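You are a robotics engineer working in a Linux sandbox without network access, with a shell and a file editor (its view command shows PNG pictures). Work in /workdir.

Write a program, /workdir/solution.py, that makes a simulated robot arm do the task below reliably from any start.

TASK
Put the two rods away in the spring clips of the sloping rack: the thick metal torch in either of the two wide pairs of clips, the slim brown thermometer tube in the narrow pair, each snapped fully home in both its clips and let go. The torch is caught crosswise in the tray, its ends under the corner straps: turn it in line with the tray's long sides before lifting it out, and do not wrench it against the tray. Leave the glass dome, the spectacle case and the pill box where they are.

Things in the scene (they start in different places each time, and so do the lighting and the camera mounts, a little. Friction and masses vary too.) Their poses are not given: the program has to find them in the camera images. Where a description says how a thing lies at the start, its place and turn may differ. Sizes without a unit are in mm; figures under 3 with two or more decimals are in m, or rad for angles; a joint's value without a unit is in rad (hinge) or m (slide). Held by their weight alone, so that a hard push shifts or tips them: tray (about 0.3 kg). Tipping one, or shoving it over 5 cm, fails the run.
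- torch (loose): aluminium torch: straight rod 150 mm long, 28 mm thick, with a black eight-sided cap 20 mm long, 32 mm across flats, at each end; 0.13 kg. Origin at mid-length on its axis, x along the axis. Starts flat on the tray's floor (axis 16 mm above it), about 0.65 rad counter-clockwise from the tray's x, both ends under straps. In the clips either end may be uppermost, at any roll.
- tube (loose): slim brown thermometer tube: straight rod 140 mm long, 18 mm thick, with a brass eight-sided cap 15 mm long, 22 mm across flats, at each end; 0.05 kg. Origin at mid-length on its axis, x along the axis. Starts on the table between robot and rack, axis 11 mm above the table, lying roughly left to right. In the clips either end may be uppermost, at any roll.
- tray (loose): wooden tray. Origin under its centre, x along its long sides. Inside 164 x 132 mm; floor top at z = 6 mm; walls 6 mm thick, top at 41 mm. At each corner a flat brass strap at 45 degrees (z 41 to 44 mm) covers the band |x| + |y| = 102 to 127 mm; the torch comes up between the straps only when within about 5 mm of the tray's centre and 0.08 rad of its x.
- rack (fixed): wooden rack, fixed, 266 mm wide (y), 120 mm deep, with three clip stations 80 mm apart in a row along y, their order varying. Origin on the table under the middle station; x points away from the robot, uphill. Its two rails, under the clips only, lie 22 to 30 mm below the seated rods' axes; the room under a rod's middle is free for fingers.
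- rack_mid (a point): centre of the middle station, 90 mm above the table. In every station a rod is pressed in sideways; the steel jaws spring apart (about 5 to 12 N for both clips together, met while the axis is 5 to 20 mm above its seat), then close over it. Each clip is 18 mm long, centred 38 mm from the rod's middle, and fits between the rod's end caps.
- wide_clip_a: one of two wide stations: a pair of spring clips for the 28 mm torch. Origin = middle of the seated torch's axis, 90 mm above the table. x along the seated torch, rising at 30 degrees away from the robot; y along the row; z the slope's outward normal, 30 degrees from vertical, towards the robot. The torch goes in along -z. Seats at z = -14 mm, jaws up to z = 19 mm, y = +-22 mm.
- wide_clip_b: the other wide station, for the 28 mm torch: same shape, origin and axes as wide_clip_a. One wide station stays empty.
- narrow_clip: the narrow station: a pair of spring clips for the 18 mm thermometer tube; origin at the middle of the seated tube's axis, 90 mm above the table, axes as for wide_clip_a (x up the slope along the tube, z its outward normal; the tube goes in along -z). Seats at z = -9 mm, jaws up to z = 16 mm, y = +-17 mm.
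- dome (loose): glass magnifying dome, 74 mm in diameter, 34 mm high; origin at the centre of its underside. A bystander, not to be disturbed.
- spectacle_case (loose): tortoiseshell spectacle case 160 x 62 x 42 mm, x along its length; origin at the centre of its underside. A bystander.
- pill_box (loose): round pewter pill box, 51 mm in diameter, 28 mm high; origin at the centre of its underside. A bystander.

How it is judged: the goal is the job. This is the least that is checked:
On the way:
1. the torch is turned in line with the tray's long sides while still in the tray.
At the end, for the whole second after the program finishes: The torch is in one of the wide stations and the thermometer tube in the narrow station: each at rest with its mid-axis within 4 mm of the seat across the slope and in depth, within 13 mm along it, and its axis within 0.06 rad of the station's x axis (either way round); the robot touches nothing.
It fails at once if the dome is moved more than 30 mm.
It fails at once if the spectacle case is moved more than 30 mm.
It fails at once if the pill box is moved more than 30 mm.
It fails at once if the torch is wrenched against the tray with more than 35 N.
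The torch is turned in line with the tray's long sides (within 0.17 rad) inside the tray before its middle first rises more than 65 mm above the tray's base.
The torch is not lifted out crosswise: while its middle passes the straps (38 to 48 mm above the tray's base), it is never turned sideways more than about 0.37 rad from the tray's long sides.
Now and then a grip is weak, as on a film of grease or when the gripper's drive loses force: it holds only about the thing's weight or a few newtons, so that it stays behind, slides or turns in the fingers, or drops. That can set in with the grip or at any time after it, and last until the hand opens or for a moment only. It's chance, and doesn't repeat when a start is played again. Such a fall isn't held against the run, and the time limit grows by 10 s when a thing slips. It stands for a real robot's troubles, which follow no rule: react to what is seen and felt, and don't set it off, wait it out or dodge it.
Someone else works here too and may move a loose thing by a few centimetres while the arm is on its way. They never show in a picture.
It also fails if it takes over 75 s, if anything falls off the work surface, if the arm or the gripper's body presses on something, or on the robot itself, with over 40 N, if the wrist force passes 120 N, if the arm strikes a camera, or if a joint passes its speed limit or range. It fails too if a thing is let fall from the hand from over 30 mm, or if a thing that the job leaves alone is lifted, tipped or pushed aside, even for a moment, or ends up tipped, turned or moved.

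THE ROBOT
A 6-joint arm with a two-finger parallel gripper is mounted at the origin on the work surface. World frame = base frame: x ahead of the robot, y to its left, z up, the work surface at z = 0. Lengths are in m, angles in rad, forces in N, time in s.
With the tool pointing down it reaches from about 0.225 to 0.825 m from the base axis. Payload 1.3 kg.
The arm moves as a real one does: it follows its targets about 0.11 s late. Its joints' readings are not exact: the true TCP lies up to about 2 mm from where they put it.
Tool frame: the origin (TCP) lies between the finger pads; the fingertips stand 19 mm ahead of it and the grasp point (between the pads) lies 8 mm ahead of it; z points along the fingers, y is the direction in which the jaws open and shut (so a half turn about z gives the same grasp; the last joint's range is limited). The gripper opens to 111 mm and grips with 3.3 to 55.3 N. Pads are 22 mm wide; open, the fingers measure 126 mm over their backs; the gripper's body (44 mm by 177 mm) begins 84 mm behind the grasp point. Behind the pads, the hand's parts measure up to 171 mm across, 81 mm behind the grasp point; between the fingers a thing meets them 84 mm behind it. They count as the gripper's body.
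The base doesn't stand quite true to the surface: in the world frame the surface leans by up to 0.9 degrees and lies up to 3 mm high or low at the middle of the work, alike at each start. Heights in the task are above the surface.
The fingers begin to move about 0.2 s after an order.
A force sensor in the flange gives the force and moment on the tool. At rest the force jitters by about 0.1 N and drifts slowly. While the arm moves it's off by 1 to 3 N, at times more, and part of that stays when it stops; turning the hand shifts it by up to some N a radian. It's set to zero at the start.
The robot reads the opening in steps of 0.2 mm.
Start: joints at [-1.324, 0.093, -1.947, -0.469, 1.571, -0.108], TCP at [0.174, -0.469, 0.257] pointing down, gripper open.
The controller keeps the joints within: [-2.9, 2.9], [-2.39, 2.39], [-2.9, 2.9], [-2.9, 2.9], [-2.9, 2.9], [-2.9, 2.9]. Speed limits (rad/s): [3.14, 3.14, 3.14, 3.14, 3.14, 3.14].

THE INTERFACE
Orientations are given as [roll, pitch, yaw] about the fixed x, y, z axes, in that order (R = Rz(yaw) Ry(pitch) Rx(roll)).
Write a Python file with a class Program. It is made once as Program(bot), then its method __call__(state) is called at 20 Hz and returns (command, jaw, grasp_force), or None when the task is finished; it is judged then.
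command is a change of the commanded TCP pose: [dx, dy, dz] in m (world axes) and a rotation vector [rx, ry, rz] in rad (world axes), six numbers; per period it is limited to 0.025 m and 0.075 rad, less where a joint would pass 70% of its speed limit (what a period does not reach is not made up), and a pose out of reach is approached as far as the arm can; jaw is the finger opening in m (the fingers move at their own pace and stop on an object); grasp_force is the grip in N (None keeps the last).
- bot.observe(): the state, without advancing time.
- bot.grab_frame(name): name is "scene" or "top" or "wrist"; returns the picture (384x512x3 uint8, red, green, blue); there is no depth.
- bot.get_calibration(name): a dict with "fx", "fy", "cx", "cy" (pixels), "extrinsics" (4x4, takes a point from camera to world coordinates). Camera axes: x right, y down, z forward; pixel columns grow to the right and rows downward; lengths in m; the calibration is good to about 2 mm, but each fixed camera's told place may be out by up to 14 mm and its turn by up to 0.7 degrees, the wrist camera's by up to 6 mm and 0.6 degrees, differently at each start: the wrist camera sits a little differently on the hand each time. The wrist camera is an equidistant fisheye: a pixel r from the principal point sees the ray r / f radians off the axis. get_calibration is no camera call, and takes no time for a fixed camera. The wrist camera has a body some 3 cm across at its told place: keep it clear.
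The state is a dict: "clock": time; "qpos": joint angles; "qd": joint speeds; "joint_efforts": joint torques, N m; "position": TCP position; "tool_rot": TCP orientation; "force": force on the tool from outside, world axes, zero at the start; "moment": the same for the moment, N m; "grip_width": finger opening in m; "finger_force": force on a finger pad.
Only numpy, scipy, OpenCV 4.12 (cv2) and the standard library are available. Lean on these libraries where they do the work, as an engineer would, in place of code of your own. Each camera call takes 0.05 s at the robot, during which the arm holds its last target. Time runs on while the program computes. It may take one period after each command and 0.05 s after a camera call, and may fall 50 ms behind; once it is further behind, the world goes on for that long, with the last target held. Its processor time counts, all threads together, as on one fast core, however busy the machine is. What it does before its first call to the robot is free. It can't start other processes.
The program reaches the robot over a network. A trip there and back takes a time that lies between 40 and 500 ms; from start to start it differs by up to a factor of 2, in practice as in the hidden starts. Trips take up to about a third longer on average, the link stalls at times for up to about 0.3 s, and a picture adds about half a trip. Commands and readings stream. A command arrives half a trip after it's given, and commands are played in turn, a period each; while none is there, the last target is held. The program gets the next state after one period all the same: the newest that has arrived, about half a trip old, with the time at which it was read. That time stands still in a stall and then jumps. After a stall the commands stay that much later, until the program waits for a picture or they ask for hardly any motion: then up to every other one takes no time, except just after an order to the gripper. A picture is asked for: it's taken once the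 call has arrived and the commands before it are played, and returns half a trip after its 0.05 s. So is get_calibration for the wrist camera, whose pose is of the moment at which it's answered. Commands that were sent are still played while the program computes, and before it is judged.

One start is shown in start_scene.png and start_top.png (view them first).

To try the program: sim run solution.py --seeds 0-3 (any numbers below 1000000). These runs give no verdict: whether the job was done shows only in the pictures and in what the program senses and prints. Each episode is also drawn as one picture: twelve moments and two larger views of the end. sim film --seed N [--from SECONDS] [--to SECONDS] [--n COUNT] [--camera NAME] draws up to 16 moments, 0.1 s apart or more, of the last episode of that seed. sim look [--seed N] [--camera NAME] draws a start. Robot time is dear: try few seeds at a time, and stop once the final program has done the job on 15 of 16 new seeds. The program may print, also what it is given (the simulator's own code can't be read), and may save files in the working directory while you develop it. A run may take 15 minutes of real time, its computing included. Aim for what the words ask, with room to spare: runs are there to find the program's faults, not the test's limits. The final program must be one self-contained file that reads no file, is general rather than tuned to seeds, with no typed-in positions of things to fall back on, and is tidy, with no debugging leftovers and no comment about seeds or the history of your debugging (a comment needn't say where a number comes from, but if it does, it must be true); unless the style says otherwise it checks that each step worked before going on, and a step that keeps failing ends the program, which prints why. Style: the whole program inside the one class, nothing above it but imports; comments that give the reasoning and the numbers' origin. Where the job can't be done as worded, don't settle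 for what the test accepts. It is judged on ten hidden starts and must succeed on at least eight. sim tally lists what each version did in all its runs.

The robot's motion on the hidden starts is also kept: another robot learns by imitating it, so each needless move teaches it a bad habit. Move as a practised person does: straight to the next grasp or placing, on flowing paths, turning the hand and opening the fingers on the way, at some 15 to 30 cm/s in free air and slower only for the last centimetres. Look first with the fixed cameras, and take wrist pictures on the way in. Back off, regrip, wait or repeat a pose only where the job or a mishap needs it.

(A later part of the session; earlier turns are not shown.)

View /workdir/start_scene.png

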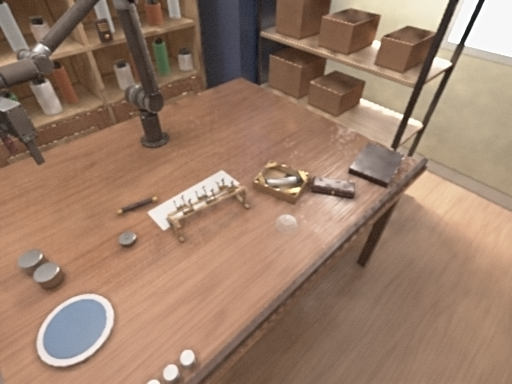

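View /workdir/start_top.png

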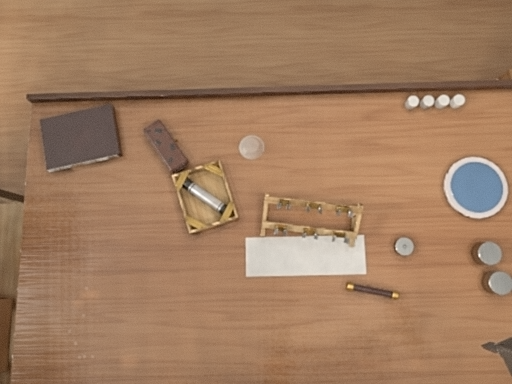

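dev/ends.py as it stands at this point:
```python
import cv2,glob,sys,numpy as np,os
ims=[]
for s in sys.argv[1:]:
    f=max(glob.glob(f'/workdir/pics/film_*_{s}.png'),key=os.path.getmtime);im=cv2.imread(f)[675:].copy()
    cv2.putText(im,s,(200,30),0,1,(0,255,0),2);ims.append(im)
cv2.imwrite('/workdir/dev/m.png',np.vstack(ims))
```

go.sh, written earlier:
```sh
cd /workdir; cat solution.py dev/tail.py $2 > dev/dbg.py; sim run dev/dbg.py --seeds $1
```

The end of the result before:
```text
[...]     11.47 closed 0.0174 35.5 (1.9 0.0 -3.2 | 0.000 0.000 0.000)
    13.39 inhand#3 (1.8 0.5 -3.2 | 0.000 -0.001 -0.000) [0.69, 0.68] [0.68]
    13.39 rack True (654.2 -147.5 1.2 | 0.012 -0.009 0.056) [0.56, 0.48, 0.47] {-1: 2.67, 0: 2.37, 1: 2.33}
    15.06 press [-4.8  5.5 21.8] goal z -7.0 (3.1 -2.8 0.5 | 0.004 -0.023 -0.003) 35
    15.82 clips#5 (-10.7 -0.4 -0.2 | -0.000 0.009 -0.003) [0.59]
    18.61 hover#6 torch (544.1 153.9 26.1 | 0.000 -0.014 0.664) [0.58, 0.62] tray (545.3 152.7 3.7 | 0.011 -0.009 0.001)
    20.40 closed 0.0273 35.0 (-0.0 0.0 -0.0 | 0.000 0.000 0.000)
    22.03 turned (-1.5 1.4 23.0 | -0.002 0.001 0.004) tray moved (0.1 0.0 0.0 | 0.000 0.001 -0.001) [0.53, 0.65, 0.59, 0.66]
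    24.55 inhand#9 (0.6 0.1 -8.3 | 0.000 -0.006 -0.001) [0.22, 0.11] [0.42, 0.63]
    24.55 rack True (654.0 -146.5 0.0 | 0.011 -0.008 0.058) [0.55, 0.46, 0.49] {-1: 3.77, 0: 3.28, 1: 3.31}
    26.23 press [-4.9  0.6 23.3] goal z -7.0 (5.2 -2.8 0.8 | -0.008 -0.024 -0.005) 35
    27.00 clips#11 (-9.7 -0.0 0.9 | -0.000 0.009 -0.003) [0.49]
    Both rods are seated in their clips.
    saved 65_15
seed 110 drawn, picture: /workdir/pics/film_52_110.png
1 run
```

```bash
cd /workdir/dev && mk(){ (echo "FAULTS=$1"; cat inj.py) > f.py; }; mk "[('tube','carry',0.2,'drop'),('torch','carry',0.4,'drop')]"; bash go.sh 111 dev/f.py
```

```text
seed 111: ran (32.14 s, 1.65 s of it while the program computed)
  peaks (forces smoothed over 0.04 s; joint_speed as a share of its limit): {'wrist_N': 25.69, 'joint_speed': 0.29}
  printed:
    0.37 survey rack (660.7 -85.7 2.4 | 0.010 -0.010 0.158) 0 tube (513.0 -173.7 11.1 | 0.012 0.008 -1.192) tray (408.9 128.8 2.8 | 0.012 -0.009 0.044) [0.85, 0.4, 0.35, 0.68, 0.42]
    3.41 hover#1 tube (511.7 -153.5 11.1 | 0.000 0.008 -1.169) [0.51, 0.38] rack (659.7 -68.0 2.5 | 0.011 -0.010 0.170)
    5.20 closed 0.0174 30.3 (-0.0 0.0 -3.1 | 0.000 0.000 0.000)
    5.35 INJECT drop
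    The tube slipped out of the fingers.
    6.05 lost at (510.6 -153.3 70.6 | -0.006 -0.002 -1.139) 0.0
    7.24 again#2 (509.4 -151.8 11.3 | 0.000 0.008 -1.168) [0.37, 0.38]
    9.59 closed 0.0172 35.0 (-0.0 0.0 -3.0 | 0.000 0.000 0.000)
    12.42 inhand#3 (0.9 0.1 -2.9 | -0.000 -0.001 -0.000) [0.47, 0.53] [0.47, 0.53]
    12.42 rack True (658.3 -66.4 2.6 | 0.012 -0.010 0.174) [0.45, 0.51, 0.44] {-1: 2.16, 0: 2.42, 1: 2.22}
    14.09 press [-6.8  4.3 24.6] goal z -7.0 (2.0 -2.2 -0.1 | 0.005 -0.020 -0.003) 35
    14.81 clips#5 (-10.7 -0.3 0.9 | -0.000 0.002 -0.002) [0.48]
    17.30 hover#6 torch (403.6 143.4 25.3 | 0.000 -0.014 0.769) [0.47, 0.55] tray (402.7 145.8 3.7 | 0.011 -0.009 0.090)
    19.05 closed 0.0273 35.0 (-0.0 0.0 -0.0 | 0.000 0.000 0.000)
    20.73 turned (-0.7 -1.6 22.8 | -0.004 0.002 -0.004) tray moved (-0.2 -0.6 -0.5 | 0.001 -0.001 -0.001) [0.44, 0.61, 0.47, 0.61]
    21.08 INJECT drop
    The torch slipped out of the fingers.
    21.73 lost at (404.8 146.3 78.6 | 0.015 -0.017 0.093) 0.0
    22.90 again#9 (401.3 146.1 25.2 | 0.000 -0.009 0.086) [0.55]
    24.80 closed 0.0273 35.0 (-0.0 0.0 -0.0 | 0.000 0.000 0.000)
    24.97 turned (-1.2 1.1 22.6 | -0.016 -0.000 -0.001) tray moved (0.7 0.1 -0.0 | 0.001 0.000 -0.001) [0.08, 0.08, 0.46, 0.63]
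    27.53 inhand#11 (0.6 -0.0 -0.0 | 0.000 -0.000 -0.001) [0.63, 0.56] [0.56]
    27.53 rack True (658.2 -65.6 2.3 | 0.011 -0.010 0.175) [0.42, 0.48, 0.42] {-1: 3.0, 0: 3.38, 1: 3.06}
    29.15 press [-6.8  2.4 25.8] goal z -7.0 (3.2 -2.6 0.4 | -0.003 -0.021 -0.004) 35
    29.87 clips#13 (-10.1 -0.2 0.3 | -0.000 0.008 -0.003) [0.49]
    Both rods are seated in their clips.
    saved 66_7
seed 111 drawn, picture: /workdir/pics/film_53_111.png
1 run
```

```bash
cd /workdir && sed -n 84,365p solution.py; awk 'length>120' solution.py
```

```text
        old, new = (pose @ np.linalg.inv(self.tool_to_hand) for pose in (self.goal, goal))
        self.goal = goal
        turn = Rotation.from_matrix(new[:3, :3] @ old[:3, :3].T).as_rotvec()
        return np.r_[new[:3, 3] - old[:3, 3], turn], self.jaw, self.grip

    # ---------------------------------------------------------------- the job

    def run(self):
        try:
            self.survey()
            # The tube goes first: it is nearer, and a seated torch would overhang the place where it lies.
            leave = []
            for rod in (self.tube, self.torch):
                leave = yield from self.stow(rod, leave)
            yield from self.follow(self.path(leave or [(self.goal, self.NEAR)]))
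            print('Both rods are seated in their clips.')
        except self.Stuck as why:
            print(f'Stopped: {why}.')

    def stow(self, rod, leave):
        """Fetches a rod and seats it. `leave` holds the waypoints that take the hand out of where it is,
        so that leaving flows into the next approach; the same is returned for the next rod."""
        just_seen = False
        for _ in range(self.TRIES):
            try:
                yield from self.fetch(rod, leave, just_seen)
                yield from self.carry(rod)
                yield from self.line_up(rod)
                yield from self.press_home(rod)
                return [(self.goal @ self.frame((0, 0, 0.06)), self.NEAR)]
            except self.Mishap as why:
                print(f'The {rod.name} {why}.')
                just_seen = yield from self.recover(rod)
                leave = []
                if self.seated(np.linalg.inv(self.station(rod)) @ self.facing(rod.pose, self.rack.pose), 0.003):
                    return leave
        raise self.Stuck(f'the {rod.name} was not seated in {self.TRIES} tries')

    def fetch(self, rod, leave, just_seen):
        """Goes to the rod and grips its middle. It looks on the way in, unless it has just seen the rod
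        from nearly the same place."""
        def descent(grasp):
            return self.path([(grasp.pose @ self.frame((0, 0, 0.05)), self.NEAR),
                              (grasp.pose @ self.frame((0, 0, 0.012)), self.NEAR), (grasp.pose, self.SLOW)])

        for _ in range(self.TRIES):
            grasp = self.plan_grasp(rod)
            self.jaw = grasp.opening
            hover = self.hover(rod, grasp)
            near = np.linalg.norm((hover - self.goal)[:3, 3]) < 0.06 and self.angle(hover, self.goal) < 0.5
            if not (just_seen and near and self.room(descent(grasp)[::2], rod) > 0.005):
                yield from self.follow(self.route(leave, hover, rod))
                view = yield from self.look()
                self.see_from_hover(view, rod)
            just_seen = False
            grasp, planned = self.plan_grasp(rod), grasp
            if grasp.room < 0.002:
                raise self.Stuck(f'there is no room for the fingers anywhere on the {rod.name}')
            # A very different grasp is reached, and checked, from a hover of its own.
            if self.angle(grasp.pose, planned.pose) > 0.7:
                leave = []
                continue
            self.jaw = grasp.opening
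            yield from self.follow(descent(grasp), feel=True)
            if not grasp.by_end:
                yield from self.close_on(rod)
                if rod is self.torch and self.in_tray(rod.pose):
                    yield from self.turn_in_tray()
                return
            leave = yield from self.pull_clear(rod)
        raise self.Stuck(f'the {rod.name} could not be brought within reach of the fingers')

    def close_on(self, rod):
        """Closes the fingers, and checks by their opening and their force that they have the rod."""
        for _ in range(3):
            # Readings come late: those of a grip just given up must not pass for the new one's.
            yield from self.wait_for(lambda: self.state['grip_width'] > rod.thickness + 0.008, 1.0)
            self.jaw = 0
            yield from self.wait_for(lambda: self.state['finger_force'] > self.GRIP / 2, 1.4)
            # Between the rod's thickness and that of a cap across its corners.
            if not -0.004 < self.state['grip_width'] - rod.thickness < 0.008:
                raise self.Mishap('was not between the fingers')
            if self.state['finger_force'] > self.GRIP / 2:
                break
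            print(f'The grip on the {rod.name} is weak.')
            yield from self.let_go(rod)
        else:
            raise self.Mishap('could not be gripped firmly')
        # The fingers have centred the rod and turned it square to their pads.
        x, _, z, _, pitch, _ = self.numbers(np.linalg.inv(self.goal) @ self.facing(rod.pose, self.goal))
        rod.in_hand = self.frame((x, 0, z), (0, pitch, 0))
        self.held = rod

    def let_go(self, rod):
        self.held = None
        self.jaw = rod.thickness + 0.02
        yield from self.hold(8)  # the fingers start 0.2 s after the order, and take about as long again
        self.grip = self.GRIP

    def pull_clear(self, rod):
        """Slides a rod that lies too far under the rack out by its end, and leaves it on the table."""
        yield from self.close_on(rod)
        middle = np.linalg.inv(self.rack.pose) @ self.goal @ rod.in_hand
        # 125 mm before the rack's centre line an upright hand has room at the rod's middle.
        back = max(middle[0, 3] + 0.125, 0.04)
        ends = [self.frame(self.rack.pose[:3, :3] @ (-back, side, 0)) @ self.goal
                for side in (0, 0.03, -0.03, 0.06, -0.06)]
        up = self.frame((0, 0, 0.003))
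        yield from self.follow(self.clearest(
            (self.path([(up @ self.goal, self.SLOW), (up @ end, self.NEAR), (end, self.SLOW)]) for end in ends),
            rod, 0.012), feel=True)
        rod.pose = self.lying(self.goal @ rod.in_hand, rod.rest)
        yield from self.let_go(rod)
        return [(self.frame((0, 0, 0.04)) @ self.goal, self.NEAR)]

    def turn_in_tray(self):
        """Turns the gripped torch in line with the tray, at its centre, and looks that it is so."""
        torch, tray = self.torch, self.tray
        for attempt in range(self.TRIES):
            view = yield from self.look(0 if attempt == 0 else 3)
            self.check_grip()
            if self.state['finger_force'] < self.GRIP / 2 or self.state['grip_width'] > torch.thickness + 0.0012:
                print('The torch is not held firmly and squarely: gripping it afresh.')
                yield from self.let_go(torch)
                yield from self.close_on(torch)
                continue
            pose, score = self.fit(view, tray.parts, tray.pose, self.LYING, [(torch.parts, torch.pose)])
            if score < self.SEEN:
                raise self.Mishap('lies in a tray that is not where it was seen')
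            tray.pose = pose
            expected = self.hand() @ torch.in_hand
            seen, _ = self.fit_rod(view, torch, [expected], self.HELD, [(tray.parts, pose)], (4, 2, 2))
            torch.in_hand[0, 3] = (np.linalg.inv(self.hand()) @ seen)[0, 3]
            torch.pose = self.hand() @ torch.in_hand
            x, y, _, _, _, yaw = self.numbers(np.linalg.inv(tray.pose) @ self.facing(torch.pose, tray.pose))
            if np.hypot(x, y) < 0.0035 and abs(yaw) < 0.04:  # the straps allow 5 mm and 0.08 rad
                return
            # The caps have 3 mm of room between floor and straps: ride just off the floor.
            centred = self.facing(tray.pose, torch.pose) @ self.frame((0, 0, 0.022)) @ np.linalg.inv(torch.in_hand)
            centred[2, 3] = self.hand()[2, 3] + 0.001 if attempt == 0 else self.goal[2, 3]
            yield from self.follow(self.path([(centred, self.SLOW)], turn_rate=0.9), feel=True)
        raise self.Mishap('would not come in line with the tray')

    def carry(self, rod):
        """Lifts the rod and brings it over its station in one move."""
        if self.in_tray(rod.pose):
            # Straight up, and slowly until it is between the straps. As it starts to rise the arm strays up to
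            # 4 mm towards its base (measured), so it aims half of that outwards.
            outward = 0.002 * self.goal[:2, 3] / np.linalg.norm(self.goal[:2, 3])
            leave = [(self.frame((*outward, height)) @ self.goal, speed)
                     for height, speed in ((0.02, self.SLOW), (0.065, self.NEAR))]
        else:
            # Beside the rack it first backs out from under the clips.
            starts = [self.frame(self.rack.pose[:3, :3] @ (-back, 0, 0.1 * back)) @ self.goal
                      for back in (0, 0.02, 0.04, 0.07)]
            lifts = [[(start, self.NEAR), (self.frame((0, 0, 0.065)) @ start, self.NEAR)] for start in starts]
            leave = max(lifts, key=lambda lift: min(self.room(self.path(lift)[6:], rod), 0.01))
        yield from self.follow(self.route(leave, self.above_station(rod), rod))

    def line_up(self, rod):
        """Measures the rod in the fingers and the rack below it in one picture."""
        for _ in range(self.TRIES):
            aimed_at = self.station(rod)
            view = yield from self.look()
            self.check_grip()
            self.see_in_hand(view, rod)
            x, _, _, _, pitch, _ = self.numbers(rod.in_hand)
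            # The fingers have 18 mm of room either way between the clips.
            if abs(x) + 0.02 * abs(pitch) > 0.018 or abs(pitch) > 0.4:
                raise self.Mishap('has slid too far in the fingers to go between the clips')
            if self.state['finger_force'] < self.GRIP / 2:
                print(f'The {rod.name} is held too weakly to be pressed home: laying it down to grip it afresh.')
                yield from self.put_down(rod)
                yield from self.close_on(rod)
                yield from self.carry(rod)
            elif self.see_rack(view, self.scenery(self.rack)):
                if np.linalg.norm((self.station(rod) - aimed_at)[:3, 3]) < 0.04:
                    return
                # The narrow station is not where it seemed from afar.
                yield from self.follow(self.route([], self.above_station(rod), rod))
        raise self.Mishap('could not be lined up with its clips')

    def press_home(self, rod):
        """Presses the rod along the slope's normal until its seats push back, lets go, and looks."""
        # A released rod slides down to its upper cap, 8 mm on, so it is put in a little low. An off-centre
        # grip is shared between the fingers' room and that play.
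        x = rod.in_hand[0, 3]
        station = self.station(rod) @ self.frame((np.clip(-0.002, x - 0.014, x + 0.014), 0, 0))

        def at(height):
            return station @ self.frame((0, 0, height)) @ np.linalg.inv(rod.in_hand)

        free = self.state['force']
        # The force is reported too late to stop on, but the arm is a spring of some 3 N a millimetre
        # (measured): it aims 7 mm past the seats, and further only if they have not pushed back by then.
        approach, depth = [(at(0.042), 2 * self.SLOW), (at(0.028), 2 * self.SLOW)], 0.007
        for second in (False, True):
            yield from self.follow(self.path(approach + [(at(-depth), self.SLOW)], blend=7))
            view = yield from self.look()
            self.check_grip()
            height = (np.linalg.inv(station) @ self.hand() @ rod.in_hand)[2, 3]
            pushed_back = (self.state['force'] - free) @ station[:3, 2] > self.FIRM
            firm = pushed_back and height < 0.005
            if firm:
                break
            # The rod may have slid up the fingers, or caught on a jaw. Left on top of the jaws it would run off
            # down the slope, so it is not let go unless it is seen to be in.
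            seen, final = self.see_in_clips(view, rod), second or pushed_back
            if not self.seated(seen, 0.004 if final else 0.012):
                rod.in_hand = np.linalg.inv(self.hand()) @ rod.pose
                raise self.Mishap('did not go into its clips')
            if final:
                break
            approach, depth = [], depth + 0.003 + max(seen[2, 3], 0)
        # Ease off to where the hand is before the fingers open, so that it does not spring forward.
        yield from self.path([(at(height), self.SLOW)], blend=1)
        yield from self.let_go(rod)
        view = yield from self.look(0)
        if not self.seated(self.see_in_clips(view, rod), 0.009 if firm else 0.005):
            raise self.Mishap('is not home in its clips')

    def seated(self, offset, depth):
        """Whether a pose in a station's frame is home, give or take a depth. A rod on top of the jaws
        lies 20 mm high, and one with only one end in lies 0.26 rad askew."""
        x, y, z, _, pitch, yaw = np.abs(self.numbers(offset))
        return x < 0.015 and y < 0.005 and z < depth and max(pitch, yaw) < 0.12

    def put_down(self, rod):
        """Lays a badly held rod on a free place before the rack, where it can be gripped afresh."""
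        height = max(rod.rest - rod.in_hand[2, 3], 0.0135)  # the rod on the table, or the fingertips just off it
        spots = [self.lying(self.rack.pose @ self.frame((-back, side, 0)), height)
                 for back in (0.17, 0.22) for side in (0, 0.08, -0.08, -0.16)]
        spots.sort(key=lambda spot: np.linalg.norm((spot - self.goal)[:3, 3]))
        spot = max(spots, key=lambda spot: min(self.room([spot], rod), 0.03))
        clear = self.above_station(rod) @ rod.in_hand
        yield from self.follow(self.route([(clear, self.NEAR)], self.frame((0, 0, 0.06)) @ spot, rod))
        self.grip = 12  # light, so that the table levels a dangling rod
        yield from self.follow(self.path([(spot @ self.frame((0, 0, 0.012)), self.NEAR), (spot, self.SLOW)]))
        rod.pose = self.lying(spot @ rod.in_hand, rod.rest)
        yield from self.let_go(rod)

    def recover(self, rod):
        """After a mishap: frees the hand and looks for the rod, first from the wrist, then from the top.
        Returns whether the wrist camera saw it."""
        try:
            if self.held and self.goal[2, 3] > 0.06:
                self.check_grip()
                yield from self.put_down(rod)
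        except self.Mishap:
            pass  # it has fallen, so there is nothing to lay down
        if self.jaw == 0:
            yield from self.let_go(rod)
        rod.disturbed = True
        # A low hand sees little, and its fingers may be down among other things. A hand that is
        # tilted to the rack's slope hides the place where a rod falls, so it also draws back.
        low = self.goal[2, 3] < 0.07
        rise = 0.06 if low or self.room([self.goal], rod) < 0.02 else 0
        back = 0.06 if not low and self.goal[2, 2] < 0.95 else 0
        risen = self.goal @ self.frame((0, 0, rise))
        drawn_back = self.frame(self.rack.pose[:3, :3] @ (-back, 0, 0)) @ risen
        yield from self.follow(self.path([(risen, self.NEAR), (drawn_back, self.NEAR)]))
        view = yield from self.look()
        if self.find_rod(view, rod, self.lying(self.hand(), rod.rest), 0.25, np.pi / 2):
            return True
        # Draw the arm back towards its base, out of the top camera's way.
        heading = np.arctan2(self.goal[1, 3], self.goal[0, 3])
        aside = self.frame(turn=(0, 0, heading)) @ self.frame((0.26, 0, 0.2))
        yield from self.follow(self.route([], aside, rod))
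        yield from self.hold(4)
        view = self.top_view()
        if not self.find_rod(view, rod, self.middle_of(view, rod.rest), 0.5, np.pi / 2):
            raise self.Stuck(f'the {rod.name} is nowhere to be seen')
        return False

    # ---------------------------------------------------------------- planning

    def station(self, rod):
        """The tube's station, or for the torch the wide one nearer to the tray."""
        def pose(slot):
            return self.rack.pose @ self.station_frame(slot)
        if rod is self.tube:
            return pose(self.narrow)
```

```bash
cd /workdir && sim run solution.py --seeds 112-115 && python3 dev/ends.py 112 113 114 115
```

View /workdir/dev/m.png

```text
seed 112: ran (25.44 s, 0.81 s of it while the program computed)
  peaks (forces smoothed over 0.04 s; joint_speed as a share of its limit): {'wrist_N': 24.25, 'joint_speed': 0.36}
  printed:
    Both rods are seated in their clips.
seed 113: ran (23.21 s, 0.9 s of it while the program computed)
  peaks (forces smoothed over 0.04 s; joint_speed as a share of its limit): {'wrist_N': 28.84, 'joint_speed': 0.4}
  printed:
    Both rods are seated in their clips.
seed 114: ran (23.46 s, 0.92 s of it while the program computed)
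  peaks (forces smoothed over 0.04 s; joint_speed as a share of its limit): {'wrist_N': 25.74, 'joint_speed': 0.35}
  printed:
    Both rods are seated in their clips.
seed 115: ran (25.32 s, 0.9 s of it while the program computed)
  peaks (forces smoothed over 0.04 s; joint_speed as a share of its limit): {'wrist_N': 21.76, 'joint_speed': 0.36}
  printed:
    Both rods are seated in their clips.
seed 112 drawn, picture: /workdir/pics/film_57_112.png
seed 113 drawn, picture: /workdir/pics/film_57_113.png
seed 114 drawn, picture: /workdir/pics/film_57_114.png
seed 115 drawn, picture: /workdir/pics/film_57_115.png
4 run
```

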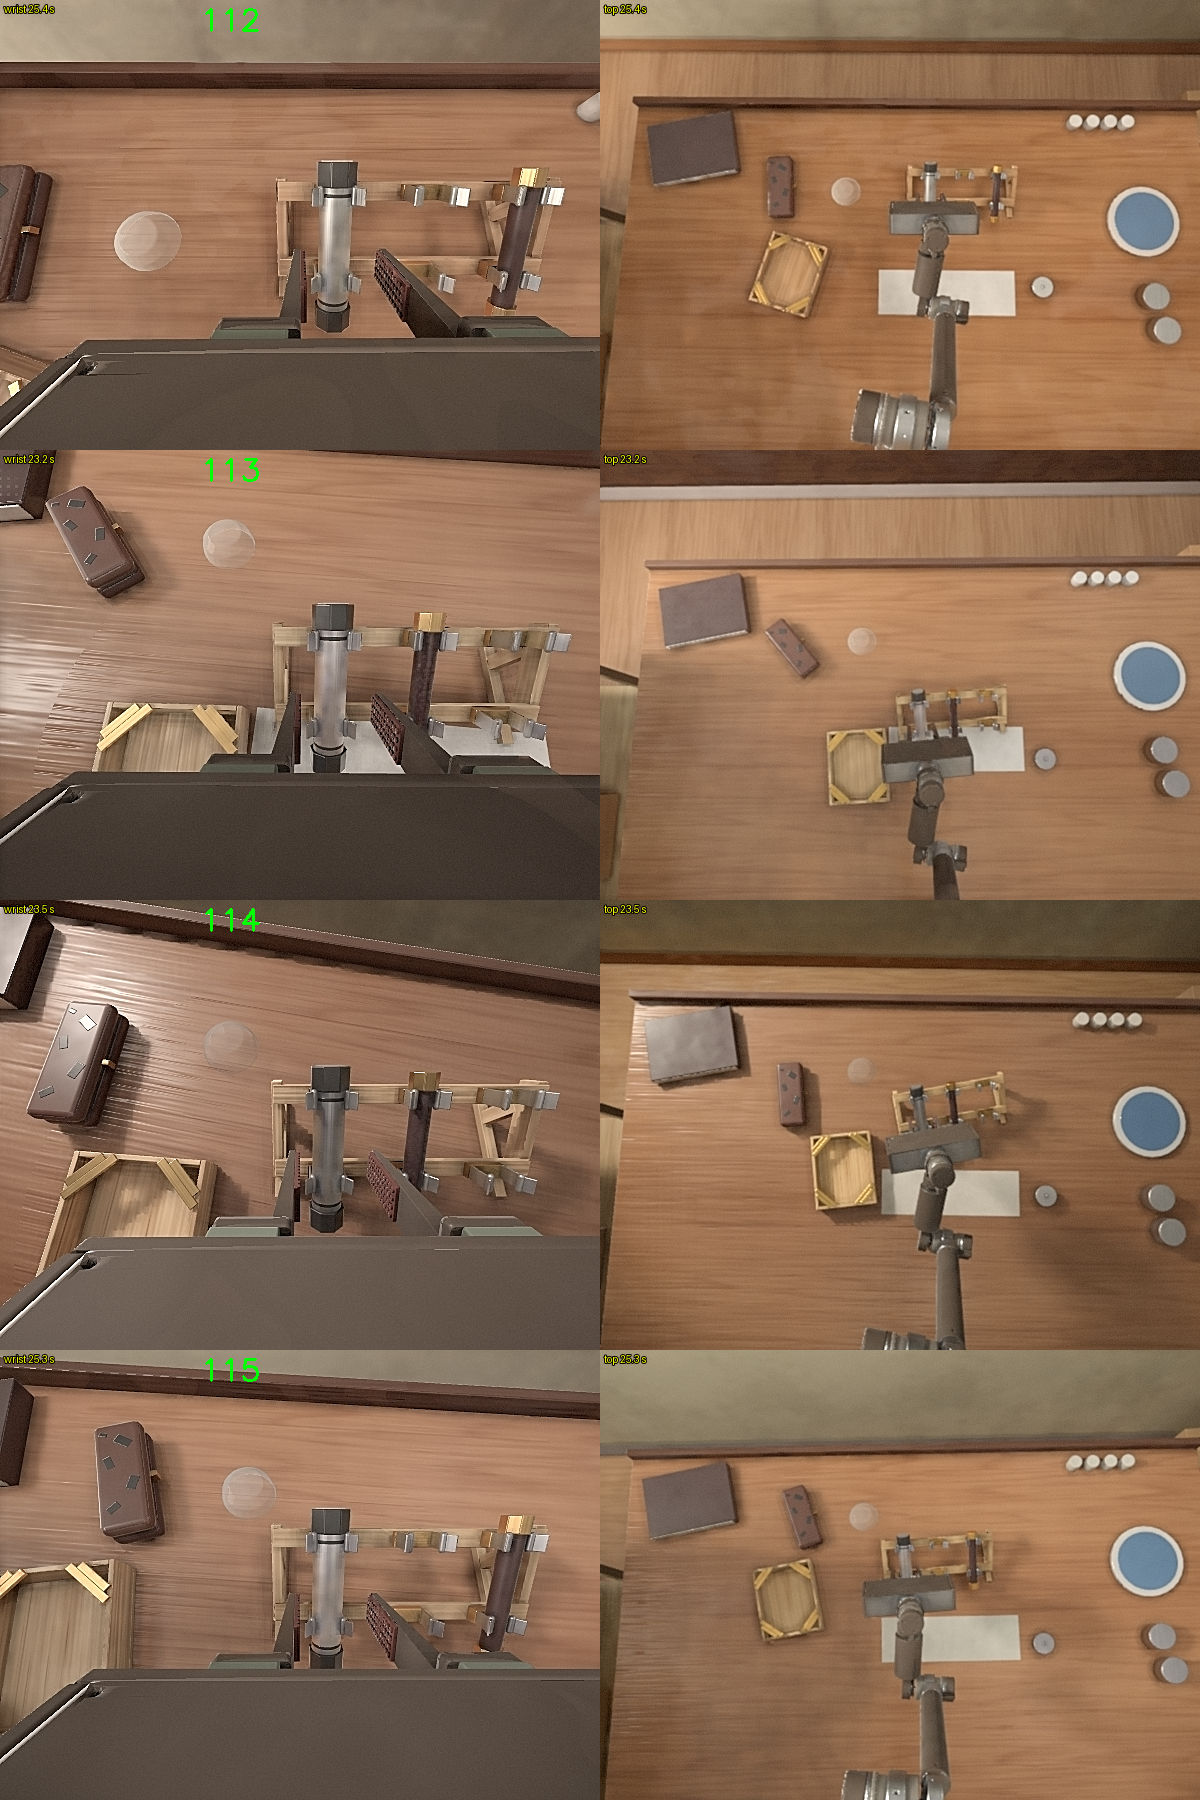

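```bash
cd /workdir && sim run solution.py --seeds 116-119 && python3 dev/ends.py 116 117 118 119
```

View /workdir/dev/m.png

```text
seed 116: ran (24.47 s, 0.82 s of it while the program computed)
  peaks (forces smoothed over 0.04 s; joint_speed as a share of its limit): {'wrist_N': 23.35, 'joint_speed': 0.37}
  printed:
    Both rods are seated in their clips.
seed 117: ran (25.05 s, 0.93 s of it while the program computed)
  peaks (forces smoothed over 0.04 s; joint_speed as a share of its limit): {'wrist_N': 29.54, 'joint_speed': 0.39}; upsets: ['tube was moved 29 mm at 2.0 s']
  printed:
    Both rods are seated in their clips.
seed 118: ran (23.77 s, 0.87 s of it while the program computed)
  peaks (forces smoothed over 0.04 s; joint_speed as a share of its limit): {'wrist_N': 24.52, 'joint_speed': 0.31}; upsets: ['tube was moved 15 mm at 2.3 s']
  printed:
    Both rods are seated in their clips.
seed 119: ran (24.09 s, 0.97 s of it while the program computed)
  peaks (forces smoothed over 0.04 s; joint_speed as a share of its limit): {'wrist_N': 26.17, 'joint_speed': 0.29}; upsets: ['tube was moved 27 mm at 2.1 s']
  printed:
    Both rods are seated in their clips.
seed 116 drawn, picture: /workdir/pics/film_61_116.png
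seed 117 drawn, picture: /workdir/pics/film_61_117.png
seed 118 drawn, picture: /workdir/pics/film_61_118.png
seed 119 drawn, picture: /workdir/pics/film_61_119.png
4 run
```

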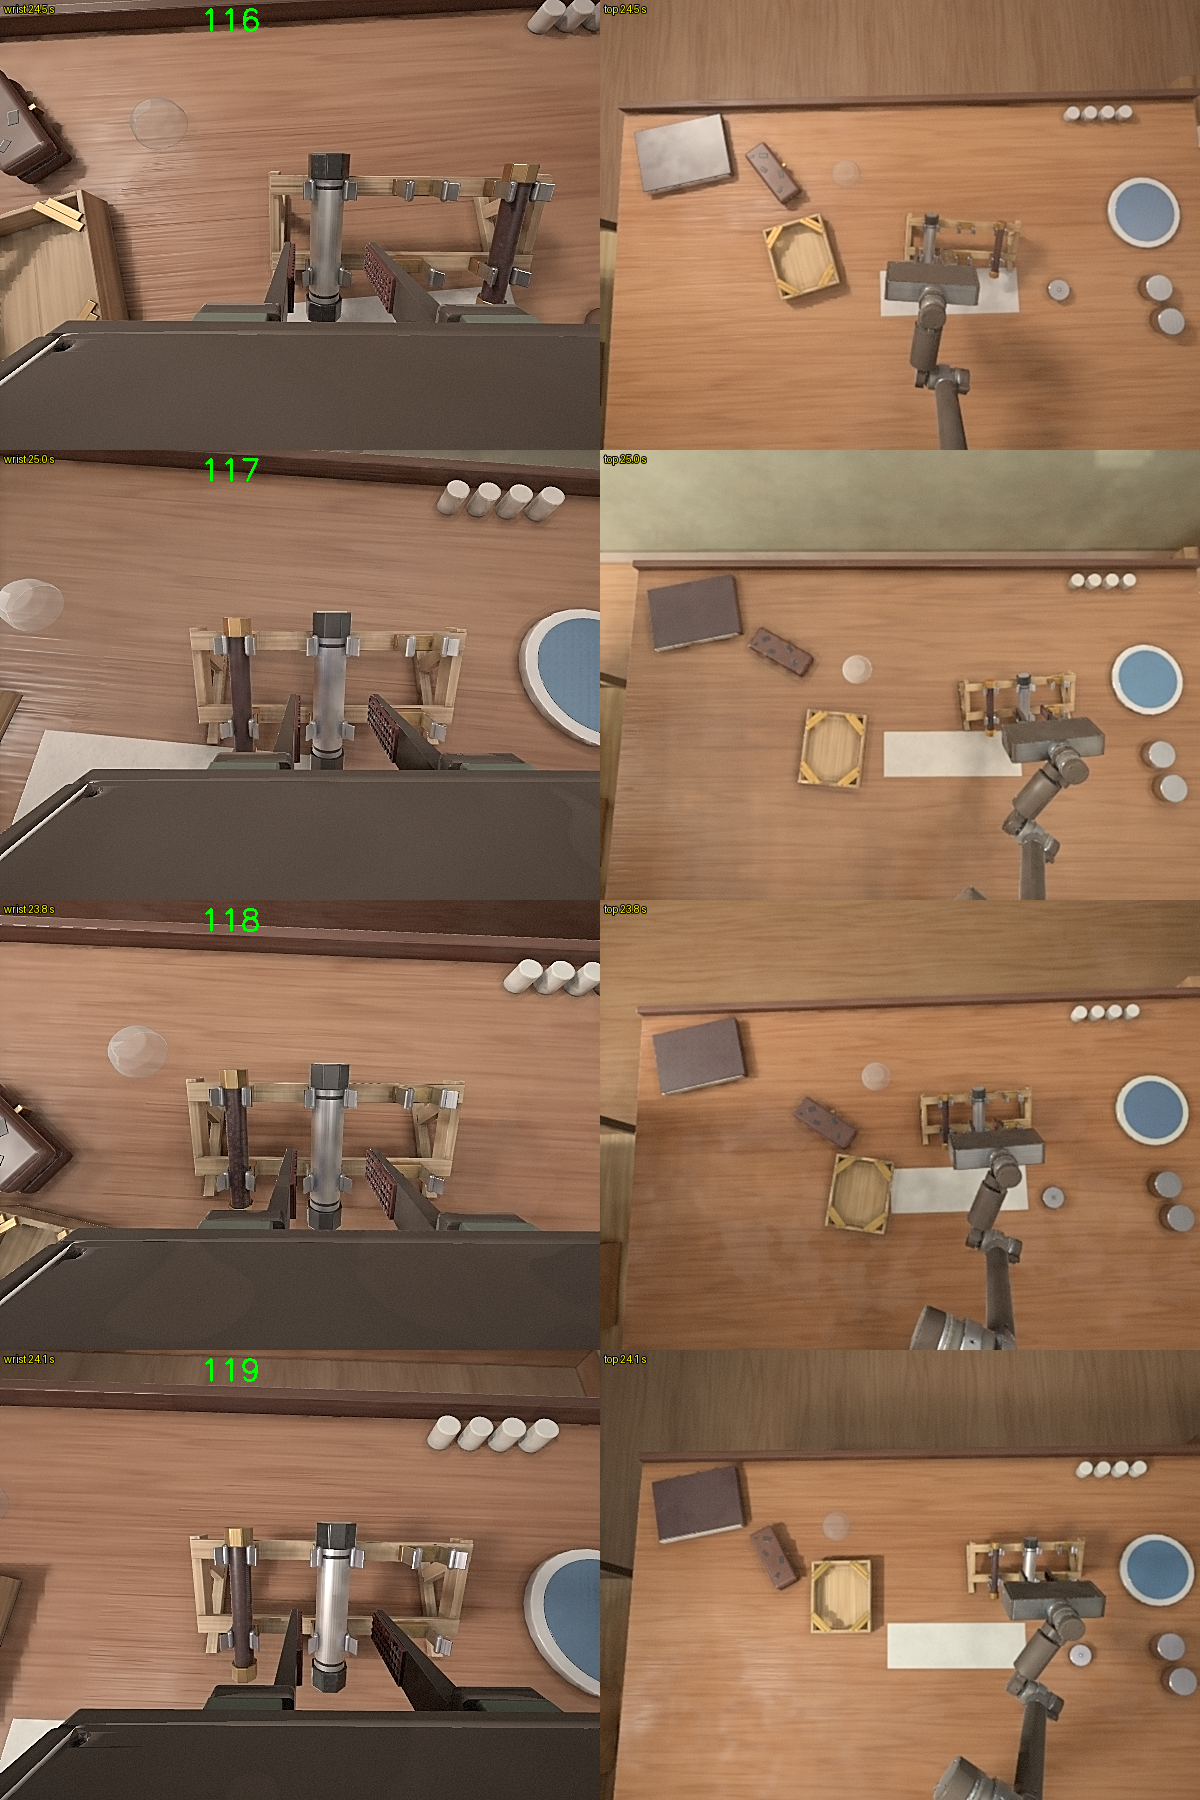

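```bash
cd /workdir && sim run solution.py --seeds 120-123 && python3 dev/ends.py 120 121 122 123
```

View /workdir/dev/m.png

```text
seed 120: ran (24.77 s, 0.92 s of it while the program computed)
  peaks (forces smoothed over 0.04 s; joint_speed as a share of its limit): {'wrist_N': 23.79, 'joint_speed': 0.37}
  printed:
    Both rods are seated in their clips.
seed 121: ran (25.22 s, 0.91 s of it while the program computed)
  peaks (forces smoothed over 0.04 s; joint_speed as a share of its limit): {'wrist_N': 25.13, 'joint_speed': 0.32}; upsets: ['tube was moved 15 mm at 1.8 s']
  printed:
    Both rods are seated in their clips.
seed 122: ran (23.95 s, 0.87 s of it while the program computed)
  peaks (forces smoothed over 0.04 s; joint_speed as a share of its limit): {'wrist_N': 23.15, 'joint_speed': 0.35}; upsets: ['tube was moved 25 mm at 2.5 s']
  printed:
    Both rods are seated in their clips.
seed 123: ran (26.39 s, 0.9 s of it while the program computed)
  peaks (forces smoothed over 0.04 s; joint_speed as a share of its limit): {'wrist_N': 27.96, 'joint_speed': 0.41}; upsets: ['tube was moved 18 mm at 2.1 s']
  printed:
    The torch is not held firmly and squarely: gripping it afresh.
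    Both rods are seated in their clips.
seed 120 drawn, picture: /workdir/pics/film_65_120.png
seed 121 drawn, picture: /workdir/pics/film_65_121.png
seed 122 drawn, picture: /workdir/pics/film_65_122.png
seed 123 drawn, picture: /workdir/pics/film_65_123.png
4 run
```

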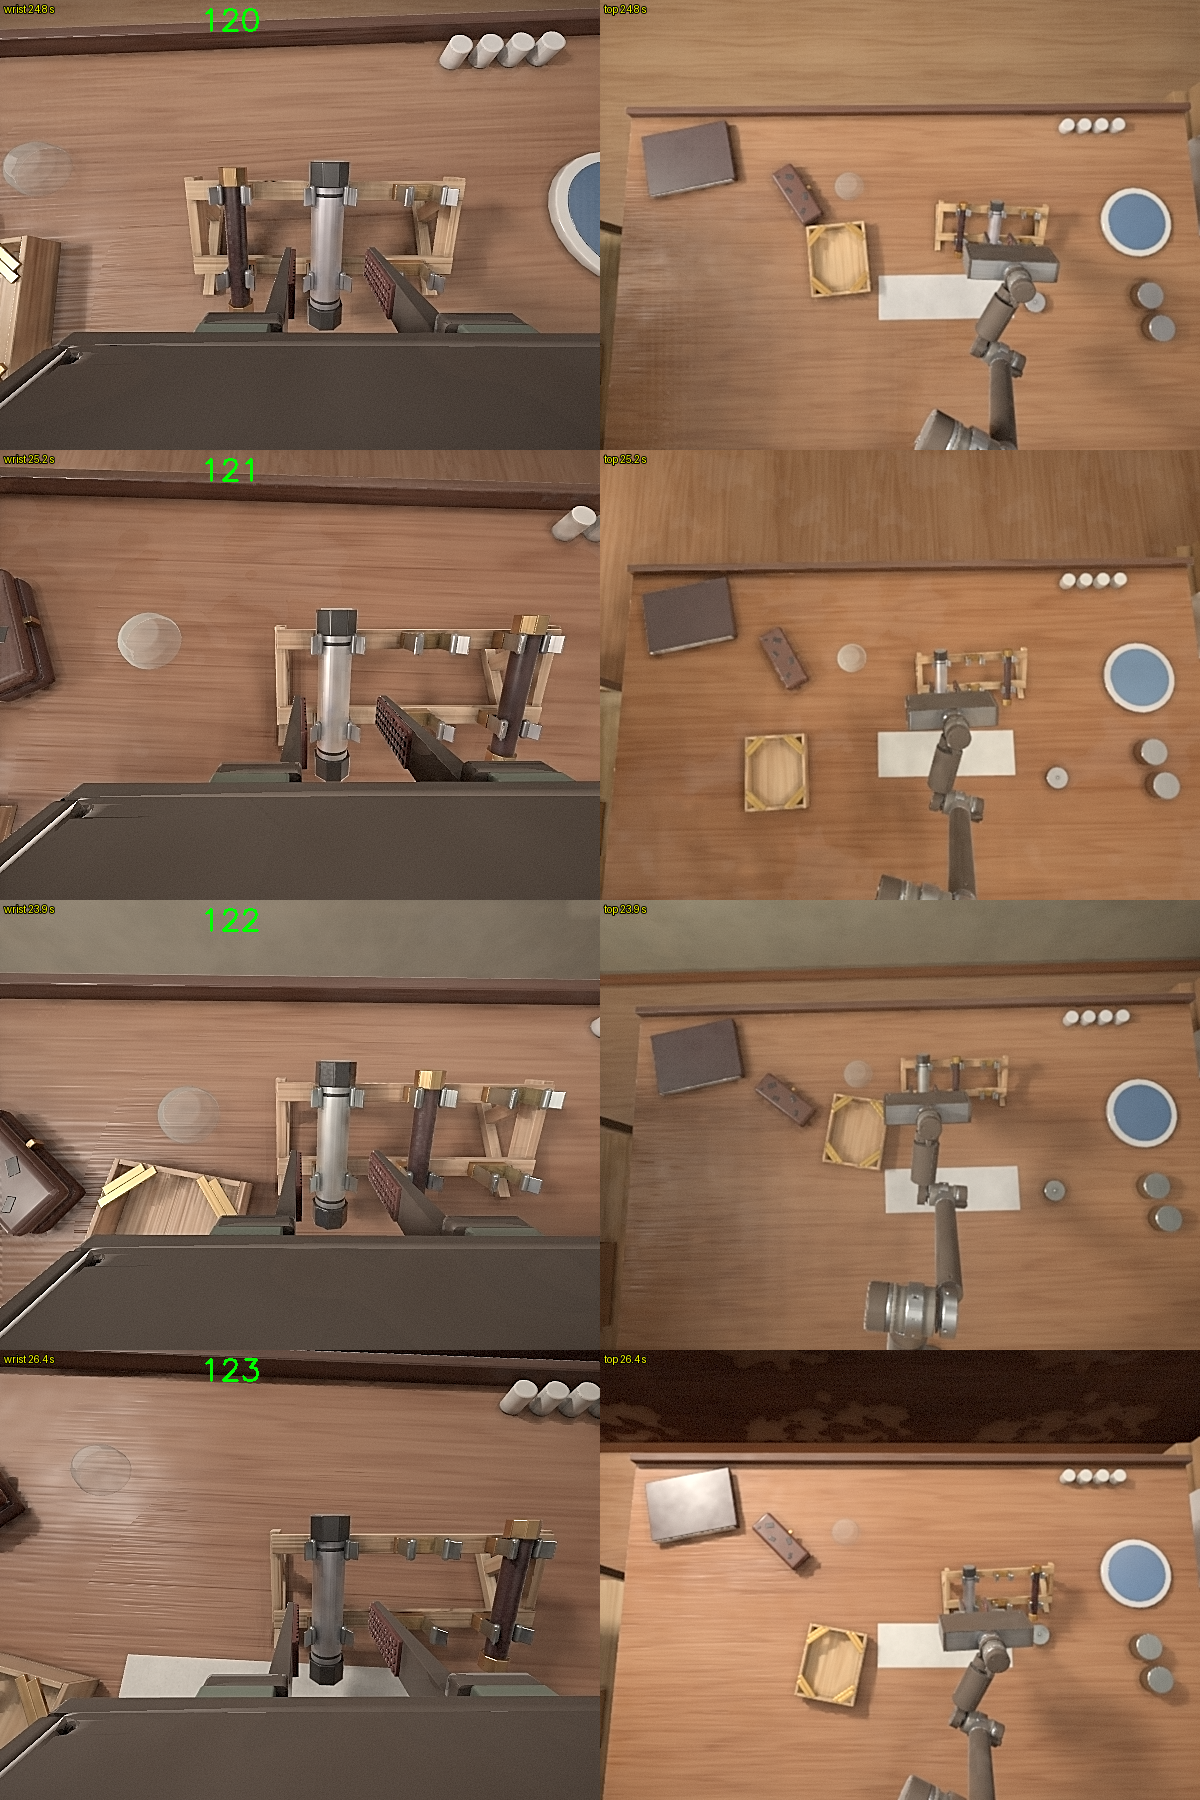

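```bash
cd /workdir && sim run solution.py --seeds 124-127 && python3 dev/ends.py 124 125 126 127; sim tally | tail -12
```

View /workdir/dev/m.png

```text
seed 124: ran (24.48 s, 1.02 s of it while the program computed)
  peaks (forces smoothed over 0.04 s; joint_speed as a share of its limit): {'wrist_N': 22.94, 'joint_speed': 0.3}
  printed:
    Both rods are seated in their clips.
seed 125: ran (24.54 s, 1.04 s of it while the program computed)
  peaks (forces smoothed over 0.04 s; joint_speed as a share of its limit): {'wrist_N': 38.09, 'joint_speed': 0.47}; upsets: ['tube was moved 32 mm at 2.1 s']
  printed:
    Both rods are seated in their clips.
seed 126: ran (26.06 s, 0.98 s of it while the program computed)
  peaks (forces smoothed over 0.04 s; joint_speed as a share of its limit): {'wrist_N': 22.89, 'joint_speed': 0.29}; upsets: ['tube was moved 18 mm at 2.2 s']
  printed:
    Both rods are seated in their clips.
seed 127: ran (24.02 s, 0.93 s of it while the program computed)
  peaks (forces smoothed over 0.04 s; joint_speed as a share of its limit): {'wrist_N': 26.56, 'joint_speed': 0.34}
  printed:
    Both rods are seated in their clips.
seed 124 drawn, picture: /workdir/pics/film_69_124.png
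seed 125 drawn, picture: /workdir/pics/film_69_125.png
seed 126 drawn, picture: /workdir/pics/film_69_126.png
seed 127 drawn, picture: /workdir/pics/film_69_127.png
4 run
version 17, dev/dbg.py: 1 runs, on seeds 9; peak wrist force 17 N, highest fall 41 mm, largest shift of a thing to be left alone 0 mm
version 18, dev/dbg.py: 1 runs, on seeds 9; peak wrist force 20 N, highest fall 47 mm, largest shift of a thing to be left alone 0 mm
version 19, dev/dbg.py: 1 runs, on seeds 9; peak wrist force 21 N, highest fall 30 mm, largest shift of a thing to be left alone 0 mm
version 20, solution.py: 4 runs, on seeds 100-103; peak wrist force 22 N, highest fall 1 mm, largest shift of a thing to be left alone 0 mm
version 21, dev/dbg.py: 2 runs, on seeds 100,103; peak wrist force 21 N, highest fall 1 mm, largest shift of a thing to be left alone 0 mm
version 22, solution.py: 4 runs, on seeds 104-107; peak wrist force 72 N, highest fall 1 mm, largest shift of a thing to be left alone 0 mm
version 23, dev/dbg.py: 1 runs, on seeds 107; peak wrist force 25 N, highest fall 0 mm, largest shift of a thing to be left alone 0 mm
version 24, dev/dbg.py: 1 runs, on seeds 107; peak wrist force 30 N, highest fall 0 mm, largest shift of a thing to be left alone 0 mm
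version 25, solution.py: 4 runs, on seeds 108-111; peak wrist force 26 N, highest fall 1 mm, largest shift of a thing to be left alone 0 mm
version 26, dev/dbg.py: 1 runs, on seeds 110; peak wrist force 22 N, highest fall 0 mm, largest shift of a thing to be left alone 0 mm
version 27, dev/dbg.py: 1 runs, on seeds 111; peak wrist force 26 N, highest fall 5 mm, largest shift of a thing to be left alone 0 mm
version 28, solution.py as it stands: 16 runs, on seeds 112-127; peak wrist force 38 N, highest fall 1 mm, largest shift of a thing to be left alone 0 mm
```

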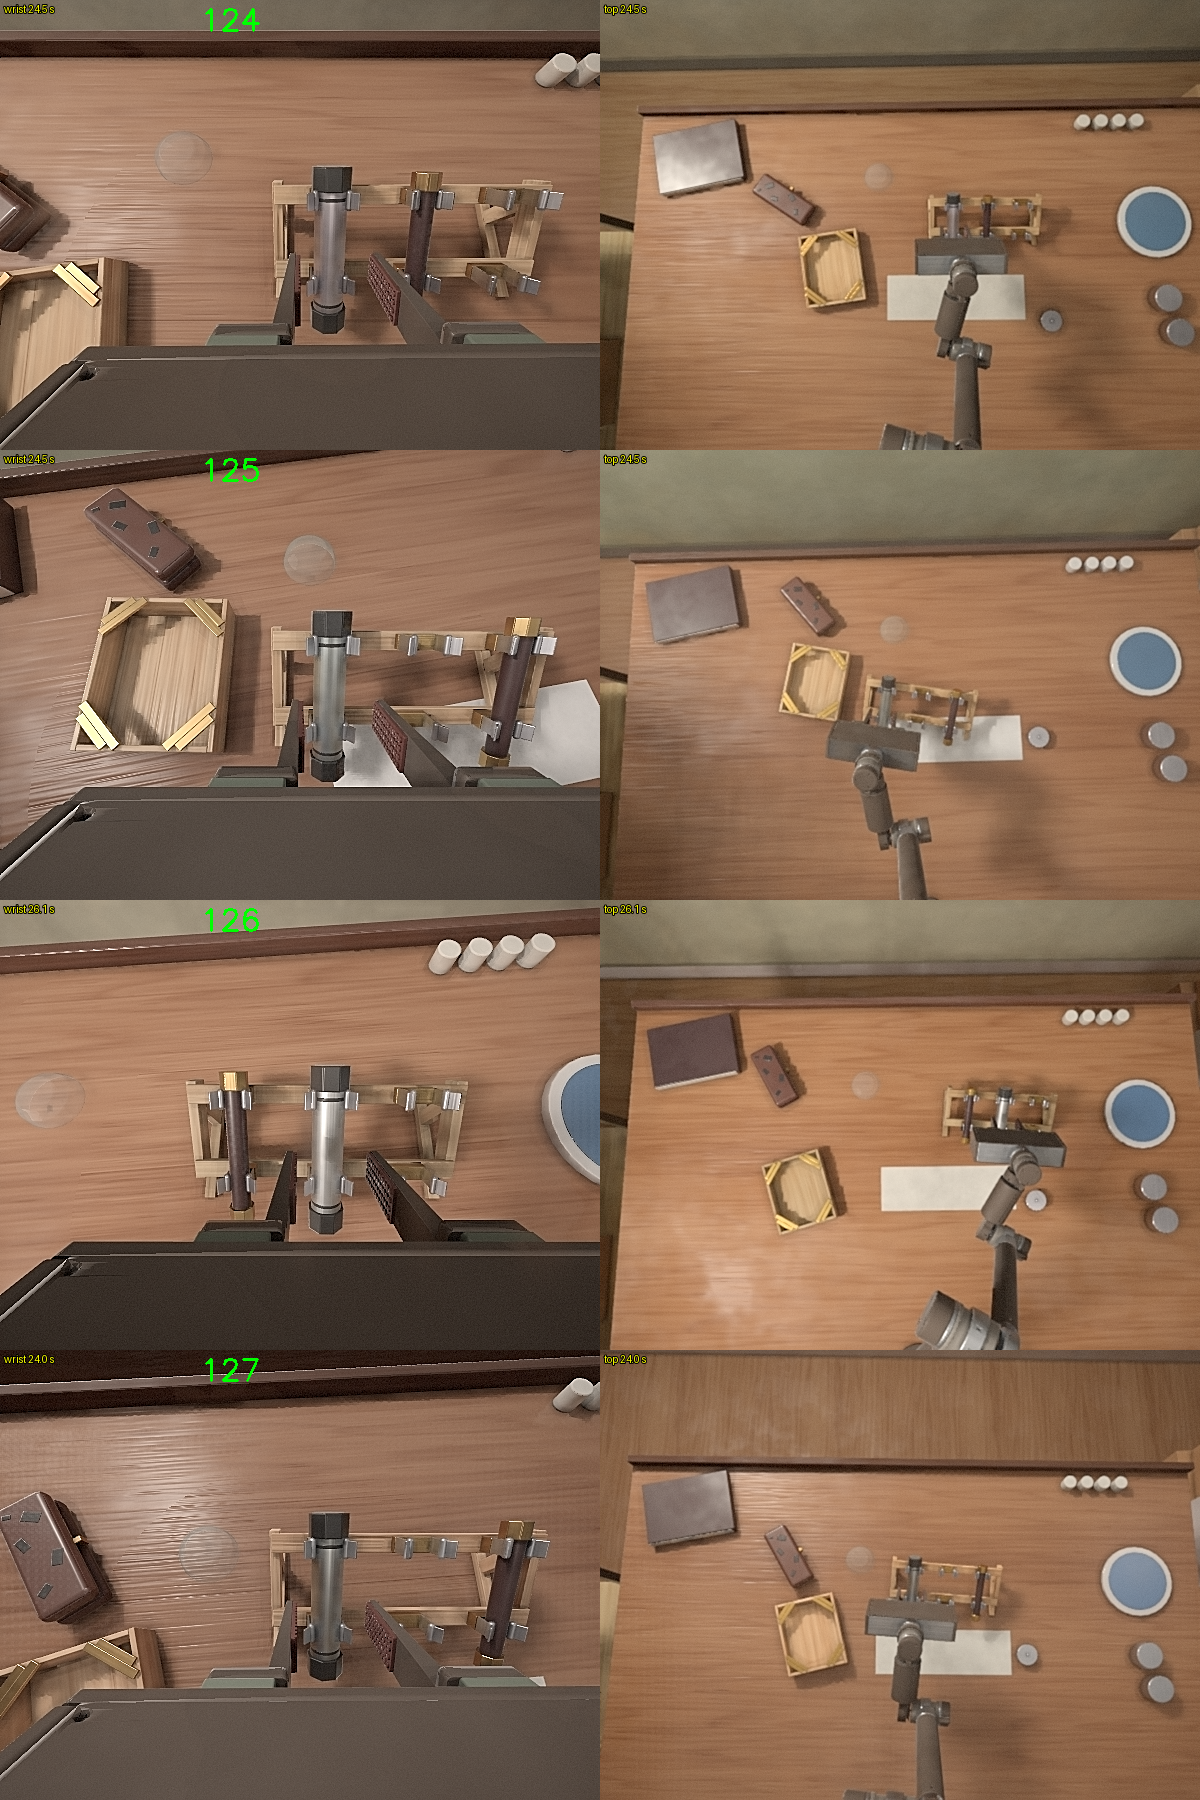

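```bash
cd /workdir && sim film --seed 125 --from 3.5 --to 22.5 --n 16 --camera wrist; grep -nE "seed|debug|TODO|pickle|open\(" solution.py; head -8 solution.py
```

View /workdir/pics/part_7_125.png

```text
picture: /workdir/pics/part_7_125.png
import itertools
from types import SimpleNamespace

import cv2
import numpy as np
from scipy.spatial.transform import Rotation
```

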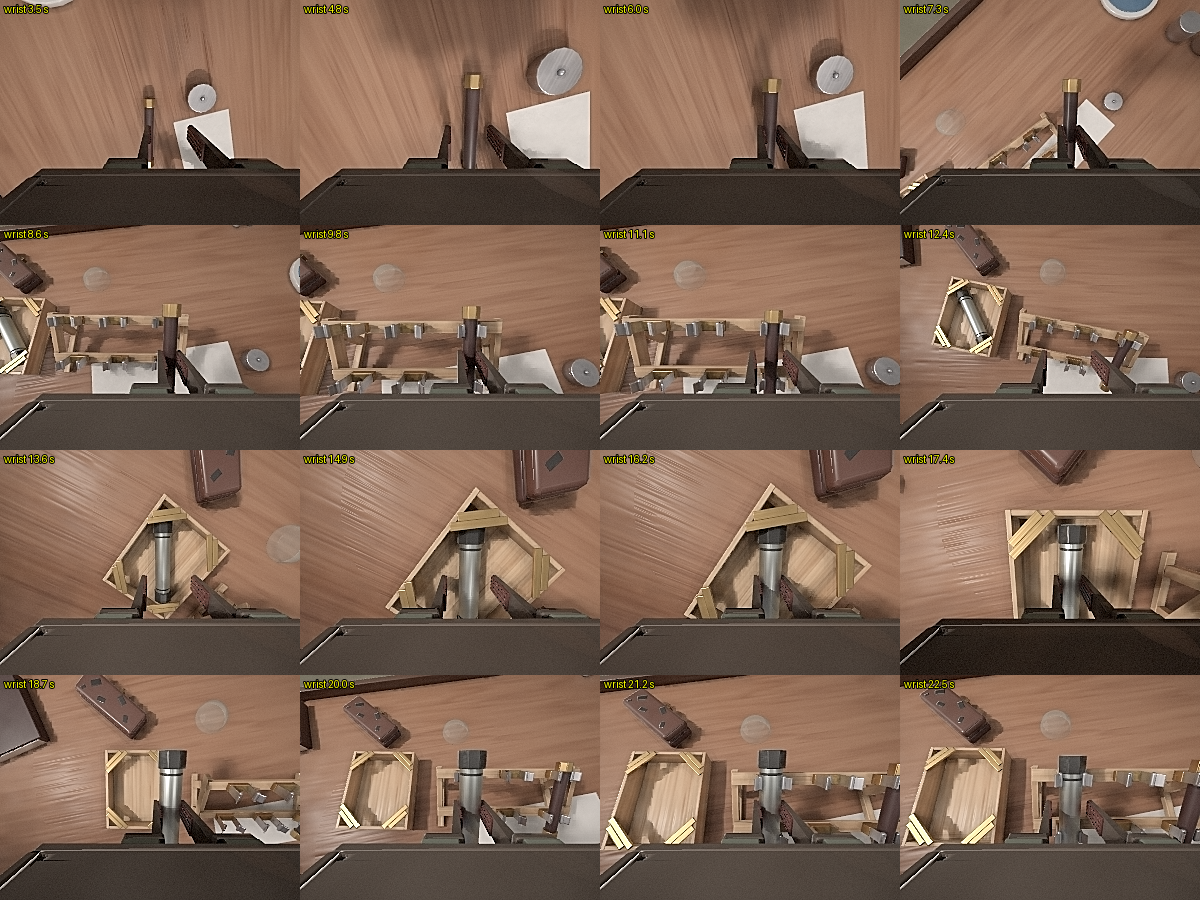

